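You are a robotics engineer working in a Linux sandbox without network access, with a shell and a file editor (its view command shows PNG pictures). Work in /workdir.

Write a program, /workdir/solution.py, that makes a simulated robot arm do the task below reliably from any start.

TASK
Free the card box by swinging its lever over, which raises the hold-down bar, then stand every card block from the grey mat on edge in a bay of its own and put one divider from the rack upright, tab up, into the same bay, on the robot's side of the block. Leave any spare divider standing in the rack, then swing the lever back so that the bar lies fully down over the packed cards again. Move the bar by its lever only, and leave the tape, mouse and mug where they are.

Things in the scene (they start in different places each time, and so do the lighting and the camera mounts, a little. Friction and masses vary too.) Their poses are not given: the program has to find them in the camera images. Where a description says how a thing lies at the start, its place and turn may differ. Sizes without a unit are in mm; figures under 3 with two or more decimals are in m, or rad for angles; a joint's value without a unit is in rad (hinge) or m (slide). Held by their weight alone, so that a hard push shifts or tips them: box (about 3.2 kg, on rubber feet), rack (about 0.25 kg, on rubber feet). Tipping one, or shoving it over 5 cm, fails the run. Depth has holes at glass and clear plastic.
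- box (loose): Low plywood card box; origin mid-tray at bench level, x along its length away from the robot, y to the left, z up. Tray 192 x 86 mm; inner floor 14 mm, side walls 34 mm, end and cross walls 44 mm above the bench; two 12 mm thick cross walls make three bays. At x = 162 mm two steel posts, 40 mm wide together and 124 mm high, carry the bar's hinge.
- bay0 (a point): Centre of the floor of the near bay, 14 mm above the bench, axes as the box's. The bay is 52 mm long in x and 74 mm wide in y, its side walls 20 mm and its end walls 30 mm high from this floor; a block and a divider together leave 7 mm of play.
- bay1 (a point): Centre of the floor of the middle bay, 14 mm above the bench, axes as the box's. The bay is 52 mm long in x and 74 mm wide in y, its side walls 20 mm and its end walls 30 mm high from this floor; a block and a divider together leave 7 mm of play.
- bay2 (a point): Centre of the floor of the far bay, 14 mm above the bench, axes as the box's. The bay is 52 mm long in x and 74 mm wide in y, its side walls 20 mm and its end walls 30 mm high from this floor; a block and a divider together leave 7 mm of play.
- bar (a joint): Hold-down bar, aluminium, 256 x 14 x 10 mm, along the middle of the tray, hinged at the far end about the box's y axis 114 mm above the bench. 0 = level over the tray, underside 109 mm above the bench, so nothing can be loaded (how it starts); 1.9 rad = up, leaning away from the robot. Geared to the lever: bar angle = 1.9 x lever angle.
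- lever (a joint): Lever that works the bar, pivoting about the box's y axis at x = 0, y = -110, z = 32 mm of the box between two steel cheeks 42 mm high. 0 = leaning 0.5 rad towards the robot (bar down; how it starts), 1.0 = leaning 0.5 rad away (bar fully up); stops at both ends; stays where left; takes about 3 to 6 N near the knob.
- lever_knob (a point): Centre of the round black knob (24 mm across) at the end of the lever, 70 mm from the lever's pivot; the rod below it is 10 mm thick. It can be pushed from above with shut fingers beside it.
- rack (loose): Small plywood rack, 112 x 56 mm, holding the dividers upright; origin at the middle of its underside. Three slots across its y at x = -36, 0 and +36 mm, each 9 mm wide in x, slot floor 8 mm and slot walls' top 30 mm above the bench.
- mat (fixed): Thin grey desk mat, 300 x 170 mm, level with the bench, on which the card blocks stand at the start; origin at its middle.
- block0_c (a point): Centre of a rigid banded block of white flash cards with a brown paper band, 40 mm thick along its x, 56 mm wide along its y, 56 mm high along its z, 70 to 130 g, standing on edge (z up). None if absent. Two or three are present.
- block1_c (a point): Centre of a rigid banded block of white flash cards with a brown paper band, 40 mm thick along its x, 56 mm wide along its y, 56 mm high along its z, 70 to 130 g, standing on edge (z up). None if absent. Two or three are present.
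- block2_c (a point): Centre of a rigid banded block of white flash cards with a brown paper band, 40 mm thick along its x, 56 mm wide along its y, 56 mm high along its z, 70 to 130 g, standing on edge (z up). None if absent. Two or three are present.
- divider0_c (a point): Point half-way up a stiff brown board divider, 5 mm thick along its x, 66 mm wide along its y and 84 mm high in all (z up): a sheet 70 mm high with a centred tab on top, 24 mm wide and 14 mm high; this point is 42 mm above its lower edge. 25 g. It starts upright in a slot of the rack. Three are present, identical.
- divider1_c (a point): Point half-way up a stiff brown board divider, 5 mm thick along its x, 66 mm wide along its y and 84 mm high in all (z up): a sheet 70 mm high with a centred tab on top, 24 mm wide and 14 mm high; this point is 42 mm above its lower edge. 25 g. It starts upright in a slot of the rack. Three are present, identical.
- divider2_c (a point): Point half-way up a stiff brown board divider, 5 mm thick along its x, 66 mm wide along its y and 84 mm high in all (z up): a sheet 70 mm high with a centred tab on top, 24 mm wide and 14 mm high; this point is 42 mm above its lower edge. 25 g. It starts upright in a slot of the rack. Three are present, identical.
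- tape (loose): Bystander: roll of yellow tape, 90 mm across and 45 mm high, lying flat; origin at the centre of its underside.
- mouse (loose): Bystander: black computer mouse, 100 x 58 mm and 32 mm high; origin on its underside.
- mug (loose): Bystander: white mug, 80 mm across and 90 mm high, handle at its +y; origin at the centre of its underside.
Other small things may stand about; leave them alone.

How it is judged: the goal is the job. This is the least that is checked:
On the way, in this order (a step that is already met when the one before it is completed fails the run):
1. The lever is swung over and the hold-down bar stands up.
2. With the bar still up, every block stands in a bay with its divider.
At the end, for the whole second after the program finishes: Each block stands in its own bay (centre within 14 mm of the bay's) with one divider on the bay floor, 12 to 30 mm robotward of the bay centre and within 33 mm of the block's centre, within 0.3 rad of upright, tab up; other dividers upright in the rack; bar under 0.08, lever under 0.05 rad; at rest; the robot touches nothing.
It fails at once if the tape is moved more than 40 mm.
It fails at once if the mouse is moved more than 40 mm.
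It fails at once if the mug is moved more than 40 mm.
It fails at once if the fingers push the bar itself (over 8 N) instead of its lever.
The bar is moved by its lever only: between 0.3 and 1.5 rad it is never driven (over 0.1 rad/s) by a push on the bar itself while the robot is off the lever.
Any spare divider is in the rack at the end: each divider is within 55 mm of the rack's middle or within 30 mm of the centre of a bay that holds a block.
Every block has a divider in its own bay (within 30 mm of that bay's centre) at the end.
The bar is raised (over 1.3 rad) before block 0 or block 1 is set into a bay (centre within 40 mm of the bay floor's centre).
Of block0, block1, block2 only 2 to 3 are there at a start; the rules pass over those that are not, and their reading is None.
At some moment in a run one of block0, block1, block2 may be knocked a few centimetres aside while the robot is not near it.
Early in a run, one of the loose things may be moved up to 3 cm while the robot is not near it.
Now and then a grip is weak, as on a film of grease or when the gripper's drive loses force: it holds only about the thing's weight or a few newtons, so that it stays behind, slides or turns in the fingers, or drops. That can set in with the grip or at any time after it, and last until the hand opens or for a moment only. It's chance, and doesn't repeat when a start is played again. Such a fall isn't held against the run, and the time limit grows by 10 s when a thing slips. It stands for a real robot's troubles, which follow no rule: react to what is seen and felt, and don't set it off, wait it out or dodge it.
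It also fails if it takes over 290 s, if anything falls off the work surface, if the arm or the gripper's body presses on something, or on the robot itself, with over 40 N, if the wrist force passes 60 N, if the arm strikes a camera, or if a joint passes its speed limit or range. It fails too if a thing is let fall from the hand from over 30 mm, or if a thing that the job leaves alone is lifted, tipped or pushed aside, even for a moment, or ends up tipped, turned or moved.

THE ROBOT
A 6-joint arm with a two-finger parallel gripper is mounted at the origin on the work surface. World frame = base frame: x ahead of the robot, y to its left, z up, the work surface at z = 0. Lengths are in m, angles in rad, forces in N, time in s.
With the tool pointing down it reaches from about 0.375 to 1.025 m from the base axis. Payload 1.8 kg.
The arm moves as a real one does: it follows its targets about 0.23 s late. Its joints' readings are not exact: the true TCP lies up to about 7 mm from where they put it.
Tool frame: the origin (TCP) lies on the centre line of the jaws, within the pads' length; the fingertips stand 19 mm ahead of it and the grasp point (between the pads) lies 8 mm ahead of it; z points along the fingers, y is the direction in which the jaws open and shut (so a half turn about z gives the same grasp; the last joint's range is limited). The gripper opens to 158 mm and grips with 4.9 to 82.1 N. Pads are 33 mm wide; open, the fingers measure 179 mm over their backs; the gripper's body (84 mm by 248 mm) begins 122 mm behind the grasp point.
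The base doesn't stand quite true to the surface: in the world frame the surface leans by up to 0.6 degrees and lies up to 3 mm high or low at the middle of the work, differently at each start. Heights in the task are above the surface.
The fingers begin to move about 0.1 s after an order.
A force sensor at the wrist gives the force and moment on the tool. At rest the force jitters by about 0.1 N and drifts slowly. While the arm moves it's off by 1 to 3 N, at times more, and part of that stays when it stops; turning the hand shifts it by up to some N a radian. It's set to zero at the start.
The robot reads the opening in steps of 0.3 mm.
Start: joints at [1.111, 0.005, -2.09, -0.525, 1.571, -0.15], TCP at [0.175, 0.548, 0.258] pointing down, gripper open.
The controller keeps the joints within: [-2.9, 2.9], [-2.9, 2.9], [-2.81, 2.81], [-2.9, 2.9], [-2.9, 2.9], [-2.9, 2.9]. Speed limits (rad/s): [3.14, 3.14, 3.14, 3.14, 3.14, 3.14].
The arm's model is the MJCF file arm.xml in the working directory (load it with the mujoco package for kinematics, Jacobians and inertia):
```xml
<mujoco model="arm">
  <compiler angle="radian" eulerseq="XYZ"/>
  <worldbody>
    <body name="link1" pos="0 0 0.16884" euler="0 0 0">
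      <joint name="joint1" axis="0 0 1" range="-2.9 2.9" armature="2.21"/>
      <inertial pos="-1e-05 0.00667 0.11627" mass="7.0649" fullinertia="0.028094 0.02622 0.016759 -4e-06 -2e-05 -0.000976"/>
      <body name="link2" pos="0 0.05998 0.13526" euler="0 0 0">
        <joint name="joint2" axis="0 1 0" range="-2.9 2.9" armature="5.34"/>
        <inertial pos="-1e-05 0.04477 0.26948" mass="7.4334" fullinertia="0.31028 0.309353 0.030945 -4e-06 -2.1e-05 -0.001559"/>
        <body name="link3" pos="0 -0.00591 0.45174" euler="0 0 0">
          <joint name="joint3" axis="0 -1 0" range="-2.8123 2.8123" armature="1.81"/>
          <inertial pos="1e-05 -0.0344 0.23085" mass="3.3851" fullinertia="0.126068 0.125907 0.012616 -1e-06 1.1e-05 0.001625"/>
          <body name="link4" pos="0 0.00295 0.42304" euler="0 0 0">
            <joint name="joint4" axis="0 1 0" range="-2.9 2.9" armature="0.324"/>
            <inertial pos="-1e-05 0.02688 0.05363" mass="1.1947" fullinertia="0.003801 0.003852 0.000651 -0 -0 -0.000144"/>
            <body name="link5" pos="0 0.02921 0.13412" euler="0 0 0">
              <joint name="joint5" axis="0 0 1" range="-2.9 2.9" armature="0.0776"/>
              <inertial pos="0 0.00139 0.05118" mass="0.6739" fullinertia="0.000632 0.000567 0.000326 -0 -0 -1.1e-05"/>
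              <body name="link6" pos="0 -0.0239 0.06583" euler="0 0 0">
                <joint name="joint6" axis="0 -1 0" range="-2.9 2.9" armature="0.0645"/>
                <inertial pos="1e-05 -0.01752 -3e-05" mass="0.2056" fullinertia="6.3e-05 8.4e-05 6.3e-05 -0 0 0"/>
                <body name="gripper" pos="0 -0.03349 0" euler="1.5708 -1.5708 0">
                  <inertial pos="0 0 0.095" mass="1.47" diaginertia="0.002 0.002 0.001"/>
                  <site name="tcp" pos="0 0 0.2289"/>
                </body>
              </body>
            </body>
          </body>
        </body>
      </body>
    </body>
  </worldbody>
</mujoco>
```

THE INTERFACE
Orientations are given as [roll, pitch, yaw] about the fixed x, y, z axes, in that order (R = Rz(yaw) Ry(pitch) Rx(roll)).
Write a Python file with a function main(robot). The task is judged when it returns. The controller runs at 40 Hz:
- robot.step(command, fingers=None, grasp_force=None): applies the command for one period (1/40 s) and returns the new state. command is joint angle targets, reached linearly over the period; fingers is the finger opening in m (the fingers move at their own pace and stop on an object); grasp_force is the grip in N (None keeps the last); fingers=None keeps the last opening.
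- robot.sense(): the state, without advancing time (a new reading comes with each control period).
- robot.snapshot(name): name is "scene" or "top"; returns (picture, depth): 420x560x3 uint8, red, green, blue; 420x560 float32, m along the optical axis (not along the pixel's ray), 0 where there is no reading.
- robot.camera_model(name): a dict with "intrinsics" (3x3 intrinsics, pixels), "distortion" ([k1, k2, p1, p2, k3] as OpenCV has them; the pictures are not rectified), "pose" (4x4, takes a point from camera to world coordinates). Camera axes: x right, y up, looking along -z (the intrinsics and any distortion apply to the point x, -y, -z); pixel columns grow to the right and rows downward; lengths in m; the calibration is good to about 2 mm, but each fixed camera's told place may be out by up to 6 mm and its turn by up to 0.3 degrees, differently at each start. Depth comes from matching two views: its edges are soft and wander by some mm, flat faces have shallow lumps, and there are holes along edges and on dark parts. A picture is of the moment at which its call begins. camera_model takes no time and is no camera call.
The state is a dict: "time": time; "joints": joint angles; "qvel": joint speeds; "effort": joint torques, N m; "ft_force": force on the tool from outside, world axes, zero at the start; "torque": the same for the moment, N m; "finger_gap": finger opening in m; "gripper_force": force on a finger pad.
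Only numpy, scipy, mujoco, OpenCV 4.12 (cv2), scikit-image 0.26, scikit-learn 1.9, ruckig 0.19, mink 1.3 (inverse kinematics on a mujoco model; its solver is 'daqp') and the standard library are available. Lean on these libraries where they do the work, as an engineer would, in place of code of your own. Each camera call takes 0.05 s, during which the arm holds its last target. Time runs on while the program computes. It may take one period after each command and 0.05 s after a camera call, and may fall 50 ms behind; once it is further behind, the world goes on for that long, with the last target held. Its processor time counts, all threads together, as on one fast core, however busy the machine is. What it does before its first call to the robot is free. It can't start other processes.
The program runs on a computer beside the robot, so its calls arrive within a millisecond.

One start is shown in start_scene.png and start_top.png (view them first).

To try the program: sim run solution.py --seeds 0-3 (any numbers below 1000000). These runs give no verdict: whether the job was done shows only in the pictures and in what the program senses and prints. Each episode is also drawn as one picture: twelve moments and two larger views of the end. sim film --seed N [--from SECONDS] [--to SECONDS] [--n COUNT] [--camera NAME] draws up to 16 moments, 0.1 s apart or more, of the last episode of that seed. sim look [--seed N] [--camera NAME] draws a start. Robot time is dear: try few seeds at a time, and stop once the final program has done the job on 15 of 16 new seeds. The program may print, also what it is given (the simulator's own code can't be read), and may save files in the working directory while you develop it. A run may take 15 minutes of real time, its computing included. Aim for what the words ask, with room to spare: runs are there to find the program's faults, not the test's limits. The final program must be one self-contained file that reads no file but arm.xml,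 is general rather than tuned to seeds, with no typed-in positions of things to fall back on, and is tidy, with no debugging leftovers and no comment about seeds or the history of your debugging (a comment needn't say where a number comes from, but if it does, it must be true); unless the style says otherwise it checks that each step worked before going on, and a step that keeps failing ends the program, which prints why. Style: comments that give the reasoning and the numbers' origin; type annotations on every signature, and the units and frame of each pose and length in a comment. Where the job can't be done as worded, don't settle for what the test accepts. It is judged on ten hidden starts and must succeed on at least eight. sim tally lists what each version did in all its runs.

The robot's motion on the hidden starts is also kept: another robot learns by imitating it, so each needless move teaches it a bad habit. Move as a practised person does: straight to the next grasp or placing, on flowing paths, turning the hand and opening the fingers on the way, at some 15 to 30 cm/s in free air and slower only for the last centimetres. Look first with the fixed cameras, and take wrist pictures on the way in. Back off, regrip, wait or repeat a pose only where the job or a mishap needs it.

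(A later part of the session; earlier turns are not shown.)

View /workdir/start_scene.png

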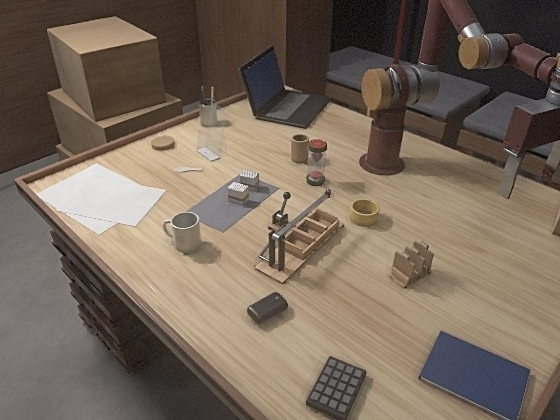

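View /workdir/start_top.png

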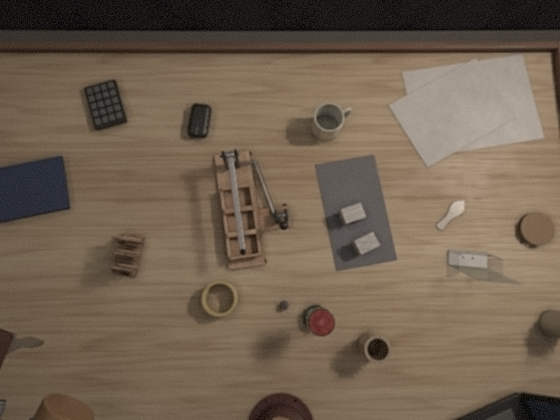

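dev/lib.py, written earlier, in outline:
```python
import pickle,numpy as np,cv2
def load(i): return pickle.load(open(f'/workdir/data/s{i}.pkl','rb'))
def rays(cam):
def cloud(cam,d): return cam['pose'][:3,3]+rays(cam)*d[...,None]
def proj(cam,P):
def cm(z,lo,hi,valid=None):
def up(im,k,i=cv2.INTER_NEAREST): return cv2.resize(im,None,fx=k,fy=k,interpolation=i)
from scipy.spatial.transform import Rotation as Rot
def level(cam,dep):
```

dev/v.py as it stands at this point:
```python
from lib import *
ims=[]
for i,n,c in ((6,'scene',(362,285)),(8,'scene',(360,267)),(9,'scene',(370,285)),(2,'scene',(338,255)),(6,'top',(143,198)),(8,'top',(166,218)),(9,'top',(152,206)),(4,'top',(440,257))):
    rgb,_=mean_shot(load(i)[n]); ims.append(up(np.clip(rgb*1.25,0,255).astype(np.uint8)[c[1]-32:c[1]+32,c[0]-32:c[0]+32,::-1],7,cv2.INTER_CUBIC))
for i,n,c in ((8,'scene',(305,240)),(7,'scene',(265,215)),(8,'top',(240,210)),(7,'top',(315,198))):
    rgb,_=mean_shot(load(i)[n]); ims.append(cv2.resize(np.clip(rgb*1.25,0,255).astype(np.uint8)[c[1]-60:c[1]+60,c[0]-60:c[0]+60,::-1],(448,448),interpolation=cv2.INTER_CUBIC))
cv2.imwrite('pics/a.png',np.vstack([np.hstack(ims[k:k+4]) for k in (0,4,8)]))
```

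```bash
cd /workdir; cat > dev/p1.py <<'E'
"""Pack the card box: lever over, blocks and dividers into the bays, lever back.

Frames. Lengths are in m, angles in rad, forces in N; a "pose" is a 4x4 matrix that takes points
from a thing's own frame to the bench frame.
  world: the robot's base frame, as the joint readings and camera_model tell it.
  bench: z = 0 on the work surface and z along its normal, x and y as the top camera sees them.
         It lies within about a centimetre of the world frame. All planning is done in it.

The told camera poses and joint readings are together out by 10 mm or more, while a divider has
about 3 mm to spare on each side. So the program keeps estimating those errors from the outline of
its own hand in both cameras. Depth only says roughly where things are; the exact poses come from
fitting the things' edges to the colour pictures.
"""
from __future__ import annotations

import itertools
from dataclasses import dataclass, field
from typing import Any, Callable, Iterable, Sequence

import cv2
import mujoco
import numpy as np

Array = np.ndarray
MM = 1e-3
CAMERAS = ("top", "scene")
cv2.setNumThreads(1)  # all threads count against the clock, so more of them gain nothing


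class Failure(Exception):
    """A step that cannot be completed; the text says why."""


# ---------------------------------------------------------------------------------- geometry

def rigid(turn: Sequence[float] = (0, 0, 0), shift: Sequence[float] = (0, 0, 0)) -> Array:
    """4x4 transform from a rotation vector (rad) and a shift (m)."""
    matrix = np.eye(4)
    matrix[:3, :3] = cv2.Rodrigues(np.array(turn, float))[0]
    matrix[:3, 3] = shift
    return matrix


def planar(x: float, y: float, z: float, yaw: float = 0.0) -> Array:
    """Pose of an upright thing at (x, y, z) (m), turned by yaw (rad) about z."""
    return rigid((0, 0, yaw), (x, y, z))


def apply(pose: Array, points: Any) -> Array:
    """Points (m) carried from the pose's own frame into its parent frame."""
    return np.asarray(points, float) @ pose[:3, :3].T + pose[:3, 3]


def yaw_of(pose: Array) -> float:
    """Heading (rad) of the pose's x axis in its parent frame."""
    return float(np.arctan2(pose[1, 0], pose[0, 0]))


def half_turn(angle: float) -> float:
    """The angle (rad) folded into [-pi/2, pi/2), for things that look alike after half a turn."""
    return (angle + np.pi / 2) % np.pi - np.pi / 2


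def cuboid(x0: float, x1: float, y0: float, y1: float, z0: float, z1: float) -> Array:
    """Lower and upper corner (2x3, m) of a cuboid whose faces are given in mm."""
    return np.array([[x0, y0, z0], [x1, y1, z1]]) * MM


class Shape:
    """A thing as a union of cuboids in its own frame (m), with its outer edges cut into pieces."""

    SAMPLES = 5  # points along each piece, averaged to beat the picture noise

    def __init__(self, parts: Iterable[Array], piece: float = 25 * MM) -> None:
        self.parts = np.array(list(parts))
        self.corners = np.array([list(itertools.product(*part.T)) for part in self.parts])
        points, normals = [], []
        for part, along, (i, j) in itertools.product(self.parts, range(3), np.ndindex(2, 2)):
            a, b = (along + 1) % 3, (along + 2) % 3
            start, end = part[0, along] + 2 * MM, part[1, along] - 2 * MM  # corners are blurred
            if end - start < 8 * MM:
                continue
            count = int(np.ceil((end - start) / piece))
            line = np.zeros((count * self.SAMPLES, 3))
            line[:, along] = np.linspace(start, end, len(line))
            line[:, a], line[:, b] = part[i, a], part[j, b]
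            points.extend(line.reshape(count, self.SAMPLES, 3))
            normals.extend([(np.eye(3)[a] * (2 * i - 1), np.eye(3)[b] * (2 * j - 1))] * count)
        points, normals = np.array(points), np.array(normals)
        # An edge that another part covers or continues is no edge of the whole.
        outer = np.ones(len(points), bool)
        for signs in ((1, -1), (-1, 1), (1, 1)):
            probe = (points + 0.2 * MM * (np.array(signs) @ normals)[:, None])[:, :, None]
            inside = ((probe > self.parts[:, 0]) & (probe < self.parts[:, 1])).all(3)
            outer &= inside.sum((1, 2)) < 2
        self.points, self.normals = points[outer], normals[outer]

    def blocks_sight(self, points: Array, eye: Array) -> Array:
        """Which of the points (n x 3) the shape hides from the eye; both in its own frame (m)."""
        ray = (eye - points)[:, None]
        low = (self.parts[:, 0] + 0.1 * MM - points[:, None]) / ray
        high = (self.parts[:, 1] - 0.1 * MM - points[:, None]) / ray
        enter, leave = np.minimum(low, high).max(2), np.maximum(low, high).min(2)
        return (np.maximum(enter, 0) < leave).any(1)


# Sizes are the task's, unless a comment says that they were measured in the pictures.
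BAY_X = (-64 * MM, 0.0, 64 * MM)  # bay centres along the box
BAY_FLOOR, BAY_WALL_TOP = 14 * MM, 44 * MM  # above the bench
SLOT_X = (-36 * MM, 0.0, 36 * MM)  # slot centres along the rack
SLOT_FLOOR, SLOT_WALL_TOP = 8 * MM, 30 * MM  # above the bench
BLOCK_HEIGHT, BLOCK_WIDTH, BLOCK_THICKNESS = 56 * MM, 56 * MM, 40 * MM
DIVIDER_HEIGHT, DIVIDER_WIDTH, DIVIDER_THICKNESS = 84 * MM, 66 * MM, 5 * MM
LEVER_PIVOT = np.array([0, -110, 32]) * MM  # box frame
LEVER_LENGTH, KNOB_RADIUS, LEVER_LEAN = 70 * MM, 12 * MM, 0.5
BAR_HINGE = np.array([162, 0, 114]) * MM  # box frame
BAR_LENGTH, BAR_UP = 256 * MM, 1.9
FINGERTIP = 19 * MM  # ahead of the TCP

TRAY = [cuboid(-96, 96, -43, 43, 6, 14), cuboid(-96, 96, -43, -37, 14, 34), cuboid(-96, 96, 37, 43, 14, 34),
        *(cuboid(x0, x1, -37, 37, 14, 44) for x0, x1 in ((-96, -90), (-38, -26), (26, 38), (90, 96)))]
BOX_OPEN = Shape(TRAY)
BOX_SHUT = Shape(TRAY + [cuboid(-80, 150, -7, 7, 109, 119)])
# Blocks and dividers have their origin in the middle of their underside.
BLOCK = Shape([cuboid(-20, 20, -28, 28, 0, 56)], piece=20 * MM)
DIVIDER = Shape([cuboid(-2.5, 2.5, -33, 33, 0, 70), cuboid(-2.5, 2.5, -12, 12, 70, 84)], piece=18 * MM)
# The gripper's housing in the tool frame; thickness and height were measured in the pictures.
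HOUSING = Shape([cuboid(-25, 25, -124, 124, -222, -128)], piece=35 * MM)


def rack_shape(full: Iterable[int]) -> Shape:
    """The rack with a divider in each of the given slots; its walls were measured in the pictures."""
    parts = [cuboid(-56, 56, -28, 28, 2, 8)]
    parts += [cuboid(side - 2.5, side + 2.5, -28, 28, 8, 30) + (x, 0, 0) for x in SLOT_X for side in (-7, 7)]
    parts += [part + (SLOT_X[slot], 0, SLOT_FLOOR) for slot in full for part in DIVIDER.parts]
    return Shape(parts, piece=18 * MM)


# ----------------------------------------------------------------------------------- cameras

class Camera:
    """A fixed camera: its lens, its told pose (world) and its estimated pose (bench)."""

    def __init__(self, name: str, model: dict[str, Array]) -> None:
        self.name = name
        self.matrix, self.distortion = model["intrinsics"], model["distortion"]
        self.told = model["pose"] @ np.diag([1.0, -1, -1, 1])  # in OpenCV's camera axes
        self.pose = self.told
        self.depth_scale = 1.0
        # The rays vary smoothly, so every 20th is solved for and the rest are interpolated.
        grid = np.stack(np.meshgrid(np.arange(0, 561, 20.0), np.arange(0, 421, 20.0)), -1)
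        coarse = cv2.undistortPoints(grid.reshape(-1, 1, 2), self.matrix, self.distortion).reshape(grid.shape)
        pixels = np.stack(np.meshgrid(np.arange(560), np.arange(420)), -1)
        self.rays = np.dstack([sample(coarse.astype(np.float32), pixels / 20), np.ones((420, 560), np.float32)])

    def project(self, points: Array, pose: Array | None = None) -> tuple[Array, Array]:
        """Pixels and depths (m) of bench points, seen from the estimated or from a given pose."""
        pose = self.pose if pose is None else pose
        local = (points - pose[:3, 3]) @ pose[:3, :3]
        x, y = local[..., 0] / local[..., 2], local[..., 1] / local[..., 2]
        k1, k2, p1, p2, k3 = self.distortion
        r2 = x * x + y * y
        radial = 1 + r2 * (k1 + r2 * (k2 + r2 * k3))
        u = x * radial + 2 * p1 * x * y + p2 * (r2 + 2 * x * x)
        v = y * radial + 2 * p2 * x * y + p1 * (r2 + 2 * y * y)
        return np.stack([u, v], -1) * np.diag(self.matrix)[:2] + self.matrix[:2, 2], local[..., 2]


def sample(image: Array, pixels: Array, mode: int = cv2.INTER_LINEAR) -> Array:
    """Image values at an n x m x 2 array of pixels; zero outside the image."""
    return cv2.remap(image, pixels.astype(np.float32), None, mode)


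class View:
    """One picture with its depth, and the joint readings of the same moment."""

    def __init__(self, camera: Camera, picture: Array, depth: Array, joints: Array) -> None:
        self.camera, self.joints = camera, joints
        self.picture = picture.astype(np.float32)
        self.depth = cv2.medianBlur(depth, 3)  # closes pinholes and calms the noise

    def behind(self, points: Array) -> Array:
        """How far (m) the surface seen lies behind each bench point (n x m x 3); NaN at holes."""
        pixels, depth = self.camera.project(points)
        seen = sample(self.depth, pixels, cv2.INTER_NEAREST) * self.camera.depth_scale
        return np.where(seen > 0, seen - depth, np.nan)

    def heights(self, points: Array) -> Array:
        """Height (m, bench) of the surface seen in line with each bench point; NaN at holes."""
        pixels, depth = self.camera.project(points)
        seen = sample(self.depth, pixels, cv2.INTER_NEAREST) * self.camera.depth_scale
        eye = self.camera.pose[2, 3]
        return np.where(seen > 0, eye + (points[..., 2] - eye) * seen / depth, np.nan)

    def cloud(self, stride: int = 1) -> Array:
        """The depth picture as bench points (n x 3, m)."""
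        depth = self.depth[::stride, ::stride]
        local = self.camera.rays[::stride, ::stride][depth > 0] * depth[depth > 0, None]
        return apply(self.camera.pose, local * self.camera.depth_scale)


# ------------------------------------------------------------------- rough search in the depth

def search(views: Sequence[View], shape: Shape, centre: Array, reach: Sequence[float], yaws: Array,
           band: tuple[float, float], count: int = 1) -> list[tuple[Array, float]]:
    """Best poses of an upright shape within reach (x, y; m) of a centre (bench), with scores up to 1.

    What is seen within the band of heights (m, bench) must match the shape's silhouette, and
    just around it the camera must see lower. Anything higher is in the way and says nothing.
    """
    cell = 3 * MM
    radius = int(np.linalg.norm(shape.corners[..., :2], axis=2).max() / cell) + 14
    xs, ys = (centre[k] + cell * np.arange(-n - radius, n + radius + 1)
              for k, n in enumerate(np.ceil(np.array(reach) / cell).astype(int)))
    plane = np.stack([*np.meshgrid(xs, ys), np.full((len(ys), len(xs)), band[0])], -1)
    tall = shape.corners[shape.parts[:, 1, 2] + centre[2] > band[0]]
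    tall = tall[tall[:, 0, 2] + centre[2] < band[1]]
    rise = np.clip(tall[..., 2:] + centre[2], *band) - band[0]
    scores = np.zeros((len(yaws), len(ys) - 2 * radius, len(xs) - 2 * radius), np.float32)
    for view in views:
        height = np.nan_to_num(view.heights(plane), nan=np.inf)
        evidence = (np.clip((height - band[0]) / (8 * MM), -1, 1) * (height < band[1])).astype(np.float32)
        sight = centre - view.camera.pose[:3, 3]
        for k, yaw in enumerate(yaws):
            outlines = apply(planar(0, 0, 0, yaw), tall)[..., :2] - rise * sight[:2] / sight[2]
            inside = np.zeros((2 * radius + 1,) * 2, np.uint8)
            for outline in np.round((outlines / cell + radius) * 16).astype(np.int32):
                cv2.fillConvexPoly(inside, cv2.convexHull(outline), 1, shift=4)
            around = cv2.dilate(inside, np.ones((7, 7), np.uint8)) - inside
            template = (inside / inside.sum() - around / around.sum()).astype(np.float32)
            scores[k] += cv2.matchTemplate(evidence, template, cv2.TM_CCORR) / (2 * len(views))
    found = []
    for _ in range(count):
        k, row, column = np.unravel_index(scores.argmax(), scores.shape)
        found.append((planar(xs[column + radius], ys[row + radius], centre[2], yaws[k]), float(scores[k, row, column])))
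        scores[:, max(row - 11, 0):row + 12, max(column - 11, 0):column + 12] = -1
    return found


# ---------------------------------------------------------- exact fit to the picture's edges

class Edges:
    """A shape's visible edge pieces in one view, with the picture's contrast across each."""

    OFFSETS = np.arange(-9, 9.01, 0.25)  # px, across the edge
    NOISE = 0.35  # px, about the scatter of matched pieces around a good fit

    def __init__(self, view: View, shape: Shape, pose: Array, screens: Sequence[tuple[Shape, Array]] = ()) -> None:
        """The pose is the shape's rough one (bench); screens are other things that may hide it."""
        self.view, camera = view, view.camera
        points = apply(pose, shape.points)
        visible = ~(view.behind(points) < -22 * MM).any(1)
        for screen, place in [(shape, pose), *screens]:
            inverse = np.linalg.inv(place)
            hidden = screen.blocks_sight(apply(inverse, points[:, ::2]).reshape(-1, 3), apply(inverse, camera.pose[:3, 3]))
            visible &= ~hidden.reshape(len(points), -1).any(1)
        pixels = camera.project(points)[0]
        along = pixels[:, -1] - pixels[:, 0]
        length = np.linalg.norm(along, axis=1)
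        visible &= (length > 2) & ((pixels > 9) & (pixels < (550, 410))).all((1, 2))
        self.points = shape.points[visible].mean(1)  # own frame
        self.pixels = pixels[visible].mean(1)
        self.across = along[visible, ::-1] * (1, -1) / length[visible, None]
        self.contrast = np.zeros((len(self.points), len(self.OFFSETS)))
        if visible.any():
            steps = np.r_[self.OFFSETS[:4] - 1, self.OFFSETS, self.OFFSETS[-4:] + 1]
            scan = pixels[visible][:, :, None] + steps[:, None] * self.across[:, None, None]
            colour = sample(view.picture, scan.reshape(len(scan), -1, 2)).reshape(*scan.shape[:3], 3).mean(1)
            self.contrast = np.linalg.norm(colour[:, 7:-1] - colour[:, 1:-7], axis=2)  # over 1.5 px
        self.found = np.zeros(len(self.points))
        self.weight = np.zeros(len(self.points))

    def offsets(self, pose: Array, camera_pose: Array | None = None) -> Array:
        """Where (px, across each piece) the edges would lie with the shape at this pose."""
        pixels = self.view.camera.project(apply(pose, self.points), camera_pose)[0]
        return ((pixels - self.pixels) * self.across).sum(1)

    def support(self, offsets: Array) -> Array:
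        """Total contrast for each row of offsets, saturated so that no few bright edges decide."""
        index = np.clip(np.rint((offsets - self.OFFSETS[0]) * 4).astype(int), 0, len(self.OFFSETS) - 1)
        return (self.contrast / (self.contrast + 25))[np.arange(len(self.points)), index].sum(-1)

    def match(self, offsets: Array) -> None:
        """Pair each piece with the contrast peak within 1.25 px of the given offset, if there is one."""
        inner = self.contrast[:, 1:-1]
        before, after = self.contrast[:, :-2], self.contrast[:, 2:]
        distance = self.OFFSETS[1:-1] - offsets[:, None]
        peaks = inner * (inner > before) * (inner >= after) * (abs(distance) < 1.25)
        best = np.arange(len(peaks)), (peaks * np.exp(-distance ** 2 / 2)).argmax(1)
        bend = np.minimum(before[best] - 2 * inner[best] + after[best], -1e-6)
        self.found = self.OFFSETS[1:-1][best[1]] + np.clip((before[best] - after[best]) / bend / 8, -0.2, 0.2)
        self.weight = peaks[best] / (peaks[best] + 20) / self.NOISE

    def misfit(self, pose: Array, camera_pose: Array | None = None) -> Array:
        """Distance of each piece from its matched edge, in standard deviations."""
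        return (self.offsets(pose, camera_pose) - self.found) * self.weight


def slopes(function: Callable[[Array], Array], size: int) -> tuple[Array, Array]:
    """Value and Jacobian of a function at zero, by forward differences."""
    value = function(np.zeros(size))
    return value, np.column_stack([(function(step) - value) / 1e-5 for step in np.eye(size) * 1e-5])


def robust_step(misfit: Array, jacobian: Array, prior: Array) -> tuple[Array, Array]:
    """Least-squares step with Cauchy weights under a prior information matrix, and its information."""
    weight = np.ones(len(misfit))
    for _ in range(5):
        information = prior + (jacobian.T * weight) @ jacobian
        step = -np.linalg.solve(information, jacobian.T @ (weight * misfit))
        weight = 1 / (1 + (misfit + jacobian @ step) ** 2 / 2)
    return step, information


def nudged(pose: Array, axes: Sequence[int], step: Array) -> Array:
    """The pose moved in its own frame; axes 0 to 2 are shifts (m), 3 to 5 turns (rad)."""
    twist = np.zeros(6)
    twist[list(axes)] = step
    return pose @ rigid(twist[3:], twist[:3])


def fit(edge_sets: Sequence[Edges], pose: Array, spans: dict[int, float], steps: int = 11) -> Array:
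    """The pose (bench) that lays the edges on the pictures', within the span (m or rad) of each axis.

    A grid search comes first, since thin walls offer several parallel edges to settle on.
    """
    axes, reach = list(spans), np.array(list(spans.values()))
    grid = np.stack(np.meshgrid(*[np.linspace(-1, 1, steps)] * len(axes)), -1).reshape(-1, len(axes))
    linear = [slopes(lambda step: edges.offsets(nudged(pose, axes, step)), len(axes)) for edges in edge_sets]
    support = sum(edges.support(value + (grid * reach) @ jacobian.T) for edges, (value, jacobian) in zip(edge_sets, linear))
    step = grid[np.argmax(support - 0.3 * (grid ** 2).sum(1))] * reach
    for _ in range(3):
        misfits, jacobians = [], []
        for edges, (value, jacobian) in zip(edge_sets, linear):
            edges.match(value + jacobian @ step)
            misfits.append((value + jacobian @ step - edges.found) * edges.weight)
            jacobians.append(jacobian * edges.weight[:, None])
        step = step + robust_step(np.concatenate(misfits), np.vstack(jacobians), np.diag(reach ** -2.0))[0]
    return nudged(pose, axes, step)


# ------------------------------------------------------------------------------- calibration

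class Kinematics:
    """The arm's nominal kinematics in the world frame."""

    def __init__(self) -> None:
        self.model = mujoco.MjModel.from_xml_path("arm.xml")
        self.data = mujoco.MjData(self.model)

    def forward(self, joints: Array) -> Array:
        """Tool pose (world) at the joint angles."""
        self.data.qpos[:] = joints
        mujoco.mj_kinematics(self.model, self.data)
        pose = np.eye(4)
        pose[:3, :3], pose[:3, 3] = self.data.site_xmat[0].reshape(3, 3), self.data.site_xpos[0]
        return pose

    def inverse(self, pose: Array, joints: Array) -> Array:
        """Joint angles for a tool pose (world), by Newton steps from nearby angles."""
        jacobian = np.zeros((6, 6))
        for _ in range(3):
            now = self.forward(joints)
            mujoco.mj_comPos(self.model, self.data)
            mujoco.mj_jacSite(self.model, self.data, jacobian[:3], jacobian[3:], 0)
            turn = 0.5 * np.cross(now[:3, :3].T, pose[:3, :3].T).sum(0)
            joints = joints + np.linalg.solve(jacobian, np.r_[pose[:3, 3] - now[:3, 3], turn])
        return joints


class Calibration:
    """Kalman estimate of the errors in the camera poses, the joint readings and the bench's lie."""

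    TOP, SCENE, JOINTS, BENCH, DEPTH, SLACK = (slice(0, 6), slice(6, 12), slice(12, 18), slice(18, 21),
                                               slice(21, 23), slice(23, 26))
    # Standard deviations: about half of the task's limits for a camera's turn and place, for joint
    # offsets that add up to the TCP's error, and for the bench's lean and height; then the depth
    # scale, seen to vary by about 0.5 %, and the hand's shift (m) that all these do not explain.
    SPREAD = np.r_[[0.0025] * 3, [3 * MM] * 3, [0.0025] * 3, [3 * MM] * 3, [0.003] * 6,
                   0.007, 0.007, 7 * MM, 0.005, 0.005, [0.7 * MM] * 3]

    def __init__(self, cameras: dict[str, Camera], kinematics: Kinematics) -> None:
        self.cameras, self.kinematics = cameras, kinematics
        self.errors = np.zeros(len(self.SPREAD))
        self.covariance = np.diag(self.SPREAD ** 2)

    def frames(self, errors: Array) -> dict[str, Array]:
        """Bench poses of both cameras and of the robot's base, given the errors."""
        top, scene = errors[self.TOP], errors[self.SCENE]
        lean_x, lean_y, height = errors[self.BENCH]
        told = self.cameras["top"].told
        top_pose = rigid((lean_x, lean_y, 0), (0, 0, height)) @ told
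        base = top_pose @ np.linalg.inv(told @ rigid(top[:3], top[3:]))
        return {"top": top_pose, "base": base, "scene": base @ self.cameras["scene"].told @ rigid(scene[:3], scene[3:])}

    def tool(self, joints: Array, errors: Array | None = None) -> Array:
        """True tool pose (bench) at the joint readings."""
        errors = self.errors if errors is None else errors
        pose = self.frames(errors)["base"] @ self.kinematics.forward(joints + errors[self.JOINTS])
        pose[:3, 3] += errors[self.SLACK]
        return pose

    def joints(self, tool: Array, near: Array, errors: Array) -> Array:
        """Joint targets, close to the given ones, that bring the tool to a pose (bench)."""
        world = np.linalg.inv(self.frames(errors)["base"]) @ rigid(shift=-errors[self.SLACK]) @ tool
        return self.kinematics.inverse(world, near + errors[self.JOINTS]) - errors[self.JOINTS]

    def update(self, misfit: Callable[[Array, Array], Array], extra: int = 0) -> None:
        """Take in a measurement: misfit(errors, own unknowns), in standard deviations."""
        size = len(self.errors)
        value, jacobian = slopes(lambda step: misfit(self.errors + step[:size], step[size:]), size + extra)
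        prior = np.eye(size + extra)
        prior[:size, :size] = np.linalg.inv(self.covariance)
        step, information = robust_step(value, jacobian, prior)
        self.errors = self.errors + step[:size]
        self.covariance = np.linalg.inv(information)[:size, :size]
        frames = self.frames(self.errors)
        for name, scale in zip(CAMERAS, self.errors[self.DEPTH]):
            self.cameras[name].pose, self.cameras[name].depth_scale = frames[name], 1 + scale

    def see_bench(self, view: View) -> None:
        """The bare bench within the arm's reach must lie at z = 0."""
        points = view.cloud(6)
        points = points[(np.hypot(points[:, 0], points[:, 1]) < 1.0) & (points[:, 0] > 0.15) & (abs(points[:, 2]) < 30 * MM)]
        design = np.c_[points[:, :2], np.ones(len(points))]
        flat = np.ones(len(points), bool)
        for limit in np.array([10, 6, 5, 5]) * MM:
            plane = np.linalg.lstsq(design[flat], points[flat, 2], rcond=None)[0]
            flat = abs(design @ plane - points[:, 2]) < limit
        # The depth's lumps are wide, so the plane counts as a mere 20 points, each good to 2 mm.
        chosen = design[flat][np.linspace(0, flat.sum() - 1, 20).astype(int)]
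        camera = view.camera
        local = apply(np.linalg.inv(camera.pose), np.c_[chosen[:, :2], chosen @ plane]) / camera.depth_scale

        def misfit(errors: Array, _: Array) -> Array:
            scale = 1 + errors[self.DEPTH][CAMERAS.index(camera.name)]
            return apply(self.frames(errors)[camera.name], local * scale)[:, 2] / (2 * MM)
        self.update(misfit)

    def see_thing(self, edge_sets: Sequence[Edges], pose: Array) -> None:
        """Both cameras must agree on where a thing stands on the bench, roughly at this pose."""
        def misfit(errors: Array, step: Array) -> Array:
            frames, moved = self.frames(errors), nudged(pose, (0, 1, 5), step)
            return np.concatenate([edges.misfit(moved, frames[edges.view.camera.name]) for edges in edge_sets])
        self.update(misfit, extra=3)

    def see_hand(self, view: View, reach: float) -> bool:
        """Fit the gripper's housing, expected within reach (m) of its estimate; False if unseen."""
        tool = self.tool(view.joints)
        edges = Edges(view, HOUSING, tool)
        if len(edges.points) < 8:
            return False
        # One picture fixes the hand across the line of sight, so the search runs in that plane.
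        across = tool[:3, :3].T @ view.camera.pose[:3, :3]
        edges.points = edges.points @ across
        fit([edges], tool @ np.block([[across, np.zeros((3, 1))], [np.zeros(3), 1]]), {0: reach, 1: reach, 5: 0.01}, 15)
        edges.points = edges.points @ across.T
        if (edges.weight > 0).mean() < 0.5:
            return False
        self.covariance[self.SLACK, self.SLACK] += np.eye(3) * (0.3 * MM) ** 2
        self.update(lambda errors, _: edges.misfit(self.tool(view.joints, errors), self.frames(errors)[view.camera.name]))
        return True
E
cat > dev/t1.py <<'E'
import sys,time; from lib import load,up,pickle; from p1 import *
np.set_printoptions(precision=2,suppress=True,linewidth=200)
def draw(view,items,c,r=55,k=5):
    c=view.camera.project(np.array(c))[0].astype(int)
    im=up(np.clip(view.picture*1.3,0,255).astype(np.uint8)[...,::-1],k,cv2.INTER_CUBIC)
    for sh,p in items:
        e=Edges(view,sh,p); e.match(np.zeros(len(e.points)))
        for px,a,w in zip(e.pixels,e.across,e.weight):
            t=a[::-1]*(1,-1)*1.5
            cv2.line(im,tuple(((px-t+.5)*k-.5).round().astype(int)),tuple(((px+t+.5)*k-.5).round().astype(int)),(0,255,0) if w>0 else (0,0,255),1)
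    im=cv2.copyMakeBorder(im,*[r*k]*4,0)
    return im[c[1]*k:(c[1]+2*r)*k,c[0]*k:(c[0]+2*r)*k]
def xyt(p): return np.array([p[0,3]*1e3,p[1,3]*1e3,yaw_of(p)*100])
if __name__=='__main__':
  A=[];B=[]
  for i in range(12):
    d=load(i); cams={n:Camera(n,d[n+'_cam']) for n in CAMERAS}; cal=Calibration(cams,Kinematics()); t0=time.process_time()
    V=[View(cams[n],*d[n][0],d['state']['joints']) for n in CAMERAS]
    for v in V: cal.see_bench(v)
    C=np.array([.65,0,0]); Rr=(.33,.6)
    box,sb=search(V[:1],BOX_SHUT,C,Rr,np.arange(-.6,.61,.06),(.026,.06))[0]
    RK=rack_shape(range(3))
    rk=search(V[:1],RK,C,Rr,np.arange(-1.5,1.6,.12),(.05,.11),2)
    bl=search(V[:1],BLOCK,C,Rr,np.arange(-1.5,1.6,.2),(.034,.07),5)
    print(i,'t',round(time.process_time()-t0,2),'box',xyt(box),round(sb,2),'rack',xyt(rk[0][0]),np.array([r[1] for r in rk]),'bl',np.array([b[1] for b in bl]))
    def loc(v,sh,p,band,reach=.02,dy=.12):
        q,s=search(v,sh,p[:3,3],(reach,reach),yaw_of(p)+np.linspace(-dy,dy,5),band)[0]
        E=[Edges(x,sh,q) for x in v]; f=fit(E,q,{0:.006,1:.006,5:dy/1.5}); return f,E,q,s
    for name,sh,p,band,dy in [('box',BOX_SHUT,box,(.026,.06),.06)]+[('blk',BLOCK,b[0],(.034,.07),.2) for b in bl[:2]]+[('rack',RK,rk[0][0],(.05,.11),.14)]:
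        r=[loc([v],sh,p,band,dy=dy) for v in V]
        print('   ',name,xyt(r[0][0]),'coarse',xyt(r[0][2])-xyt(r[0][0]),xyt(r[1][2])-xyt(r[1][0]),round(r[1][3],2),'scene-top',xyt(r[1][0])-xyt(r[0][0]))
        if name!='rack': cal.see_thing(r[0][1]+r[1][1],r[0][0])
        if i<6 and name=='box': A.append(np.vstack([draw(v,[(sh,x[0])],x[0][:3,3]+[0,0,.04],r=50,k=5) for v,x in zip(V,r)]))
        if name=='rack': B.append(np.vstack([draw(v,[(sh,x[0])],x[0][:3,3]+[0,0,.04],r=28,k=6) for v,x in zip(V,r)]))
  cv2.imwrite('pics/a.png',np.hstack(A[:4])); cv2.imwrite('pics/b.png',np.vstack([np.hstack(B[:6]),np.hstack(B[6:])]))
E
python dev/t1.py
```

View /workdir/pics/a.png

View /workdir/pics/b.png

```text
0 t 0.34 box [503.  57. -24.] 0.35 rack [ 431. -285.   -6.] [0.44 0.34] bl [0.82 0.74 0.71 0.41 0.38]
    box [505.93  60.35 -19.8 ] coarse [ 0.07 -0.35 -1.2 ] [-2.27  0.84  0.09] 0.57 scene-top [-6.66 -1.19 -1.3 ]
    blk [517.94 311.68  -2.07] coarse [0.06 0.32 2.07] [ 0.69 -1.02 -5.28] 0.8 scene-top [-0.63  1.33 -2.65]
    blk [439.12 306.35 -37.88] coarse [-2.12 -0.35 -2.12] [ 0.77 -1.32  0.06] 0.82 scene-top [ 0.11  0.96 -2.18]
    rack [ 431.26 -282.03   -2.13] coarse [2.74 0.03 3.13] [-4.19 -6.58  1.07] 0.66 scene-top [3.94 6.61 2.06]
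1 t 0.31 box [488.  69.  18.] 0.41 rack [ 578. -246.    6.] [0.58 0.41] bl [0.89 0.83 0.77 0.41 0.36]
    box [487.92  70.22  18.47] coarse [ 0.08 -1.22 -0.47] [-1.51 -0.01 -0.63] 0.48 scene-top [ 4.59 -7.21  0.16]
    blk [454.01 196.3    8.  ] coarse [ 0.99  1.7  -8.  ] [ 0.21 -4.58  2.43] 0.8 scene-top [ 0.78  0.28 -0.43]
    blk [539.85 199.78  19.57] coarse [2.15 1.22 0.43] [-1.52 -2.09  0.88] 0.84 scene-top [ 0.67  0.32 -0.44]
    rack [ 578.12 -234.4     3.  ] coarse [-0.12 -5.6   3.  ] [-3.06 -2.34 -4.88] 0.65 scene-top [-3.06 -6.26  0.89]
2 t 0.28 box [509.  75. -12.] 0.43 rack [533. 219. -30.] [0.52 0.36] bl [0.84 0.84 0.47 0.38 0.38]
    box [509.18  76.72  -8.4 ] coarse [-0.18 -1.72 -0.6 ] [ 1.   -0.39 -1.28] 0.56 scene-top [ 4.82 -1.33  0.69]
    blk [ 635.42 -300.71   -3.49] coarse [2.58 0.71 3.49] [  1.52  -1.48 -17.74] 0.8 scene-top [ 4.05 -0.81  1.23]
    blk [ 553.98 -298.7    -8.57] coarse [ 0.02  1.7  -1.43] [ 0.3  -1.5  -1.85] 0.76 scene-top [-0.28 -2.8   0.42]
    rack [534.   217.79 -37.42] coarse [2.   1.21 0.42] [-6.26 -2.91  4.61] 0.71 scene-top [ 2.26  4.12 -4.18]
3 t 0.22 box [548.  -9.   6.] 0.39 rack [ 593. -321.    6.] [0.62 0.43] bl [0.83 0.82 0.77 0.46 0.4 ]
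    box [549.87  -6.32   3.75] coarse [ 1.13 -2.68  2.25] [-0.23  2.07  0.66] 0.57 scene-top [ 1.36  4.26 -1.41]
    blk [347.03 243.5  -11.85] coarse [-3.03 -0.5   1.85] [-5.22  0.34  6.77] 0.81 scene-top [-0.81 -0.85  5.08]
    blk [532.04 230.28  27.11] coarse [0.96 0.72 2.89] [-1.1   0.28 -8.21] 0.8 scene-top [-0.94  0.44  1.1 ]
    rack [ 593.7  -323.04    0.38] coarse [-0.7   8.04  5.62] [-0.16 -3.48  1.14] 0.67 scene-top [-0.55  5.52 -2.52]
4 t 0.22 box [560.  99. -18.] 0.38 rack [ 431. -429.  -42.] [0.66 0.45] bl [0.8  0.77 0.71 0.43 0.41]
    box [559.59 101.15 -16.46] coarse [ 0.41 -2.15  1.46] [-0.27  0.66  0.81] 0.58 scene-top [-5.32  3.18  0.65]
    blk [547.26 262.4  -19.45] coarse [ 0.74  1.6  -0.55] [-0.41 -0.86  0.49] 0.84 scene-top [ 1.15 -0.54 -1.04]
    blk [462.09 249.39 -18.04] coarse [ 1.91 -0.39 -1.96] [-1.65  2.57  9.14] 0.78 scene-top [ 0.56  0.03 -1.1 ]
    rack [ 432.91 -420.84  -41.56] coarse [ 1.09 -2.16 -0.44] [-4.81 -5.92  1.34] 0.52 scene-top [-0.1  -5.24 -1.78]
5 t 0.21 box [542.   0. -18.] 0.44 rack [ 503. -228.    6.] [0.47 0.36] bl [0.85 0.84 0.83 0.44 0.38]
    box [542.27   0.26 -17.02] coarse [ 2.73 -0.26 -0.98] [1.86 2.21 1.48] 0.55 scene-top [ 0.86 -2.47  0.54]
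    blk [581.23 396.15   1.64] coarse [-0.23 -0.15 -1.64] [-0.91  0.9  -2.65] 0.83 scene-top [-2.33  1.94  1.  ]
    blk [402.01 407.62  29.57] coarse [-1.01  0.38  0.43] [ 0.39 -0.85 -4.79] 0.82 scene-top [-1.41  1.23  5.22]
    rack [ 509.39 -231.18   -4.16] coarse [-3.39  3.18 10.16] [-0.44 -5.07  0.73] 0.71 scene-top [-2.95  8.25  9.43]
6 t 0.21 box [542.  -3.  -6.] 0.43 rack [578. 363.  -6.] [0.57 0.38] bl [0.83 0.81 0.42 0.39 0.33]
    box [540.04  -1.15  -4.62] coarse [ 1.96 -1.85 -1.38] [-2.37  0.52  1.44] 0.58 scene-top [ 7.32 -2.37  0.17]
    blk [ 508.72 -404.45    5.81] coarse [ 0.28  2.45 -5.81] [ -0.76  -6.26 -13.24] 0.79 scene-top [ 1.04 -0.29 -2.57]
    blk [ 357.45 -361.9   -39.88] coarse [ 1.55 -1.1  -0.12] [-7.52 -7.71 -9.19] 0.78 scene-top [ 0.06  0.6  -0.93]
    rack [576.61 356.92  -4.98] coarse [ 1.39  3.08 -1.02] [-1.16 -1.04  2.93] 0.76 scene-top [2.55 4.12 3.06]
7 t 0.23 box [542. -42. -12.] 0.4 rack [ 488. -258.    6.] [0.54 0.35] bl [0.86 0.79 0.76 0.44 0.4 ]
    box [542.93 -40.36 -10.94] coarse [-0.93  1.36 -1.06] [-0.57 -1.29 -0.9 ] 0.58 scene-top [-0.36  2.66 -0.16]
    blk [578.32 262.9  -43.31] coarse [ 2.68 -1.9   3.31] [1.09 0.4  2.21] 0.84 scene-top [1.58 0.7  1.1 ]
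    blk [506.85 273.97 -32.23] coarse [ 2.15 -0.97 -7.77] [-5.16 -2.41  1.  ] 0.81 scene-top [1.31 1.44 1.23]
    rack [ 491.26 -256.31   11.12] coarse [-0.26 -1.69 -5.12] [-3.86 -4.38  2.05] 0.72 scene-top [-2.41 -0.31 -0.18]
8 t 0.21 box [500. 120.  12.] 0.48 rack [515. 291.  -6.] [0.52 0.37] bl [0.82 0.82 0.37 0.35 0.34]
    box [501.78 120.69  11.4 ] coarse [-1.78 -0.69  0.6 ] [-1.76 -0.15 -2.74] 0.5 scene-top [2.98 5.45 0.34]
    blk [ 497.45 -410.91  -65.12] coarse [-0.45 -3.09 -4.88] [ 2.14 -0.17 -5.51] 0.78 scene-top [0.41 0.07 0.63]
    blk [ 338.67 -333.67  -48.82] coarse [ 2.33 -2.33 -1.18] [-1.32  0.8  -1.57] 0.74 scene-top [ 0.65 -0.14  0.39]
    rack [513.89 292.01  -7.92] coarse [ 1.11 -4.01  1.92] [-5.74 -2.78 -3.54] 0.72 scene-top [ 0.85 -1.23 -1.54]
9 t 0.22 box [506.  57.  12.] 0.4 rack [572. 363.  30.] [0.65 0.46] bl [0.84 0.79 0.44 0.43 0.42]
    box [505.22  57.57  10.87] coarse [ 0.78 -0.57  1.13] [-0.47  0.38 -2.38] 0.46 scene-top [-7.75 -0.95  0.51]
    blk [ 479.09 -265.6   -36.12] coarse [-3.09  1.6   6.12] [ -4.59  -6.16 -17.49] 0.79 scene-top [1.5  1.77 3.61]
    blk [ 571.43 -256.12    5.42] coarse [ 0.57 -1.88  4.58] [-0.02  0.26  6.1 ] 0.73 scene-top [ 0.59  0.86 -1.52]
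    rack [570.51 363.13  27.91] coarse [ 1.49 -3.13  2.09] [-1.97 -3.28  2.95] 0.76 scene-top [ 0.46 -2.84 -0.86]
10 t 0.2 box [542. -15. -12.] 0.39 rack [ 614. -327.   42.] [0.47 0.36] bl [0.82 0.8  0.43 0.39 0.38]
    box [540.2  -13.06 -14.4 ] coarse [ 1.8  -1.94 -0.6 ] [ 2.66  0.08 -1.61] 0.57 scene-top [-0.86  6.98  1.01]
    blk [549.2  274.89 -27.95] coarse [-1.2  -1.89 -2.05] [  1.28  -2.78 -10.02] 0.78 scene-top [ 0.52  0.89 -2.03]
    blk [466.54 314.42 -33.87] coarse [0.46 0.58 3.87] [-0.69 -3.48  2.03] 0.8 scene-top [-1.85  1.07  1.84]
    rack [ 614.16 -323.44   30.33] coarse [ 2.84 -3.56  4.67] [-2.05 -6.1  -5.35] 0.67 scene-top [-1.11 -0.46 10.02]
11 t 0.2 box [524. -45. -18.] 0.42 rack [ 758. -210. -102.] [0.36 0.32] bl [0.89 0.82 0.78 0.43 0.41]
    box [523.01 -46.08 -19.74] coarse [0.99 1.08 1.74] [-3.02 -2.38  3.63] 0.57 scene-top [ 4.01 -2.55  1.11]
    blk [ 567.9  -431.49  -35.33] coarse [ 1.1  -0.51 15.33] [-3.65 -2.77 -3.53] 0.76 scene-top [-1.25 -0.75 -1.14]
    blk [ 492.69 -400.      0.34] coarse [ 1.31  1.   -0.34] [-0.66 -5.73 12.35] 0.73 scene-top [-1.03 -2.27 -2.69]
    rack [ 752.6  -208.9  -116.73] coarse [5.4  1.9  7.73] [  1.48   0.58 -15.26] 0.43 scene-top [-2.08 -1.68 16.  ]
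```

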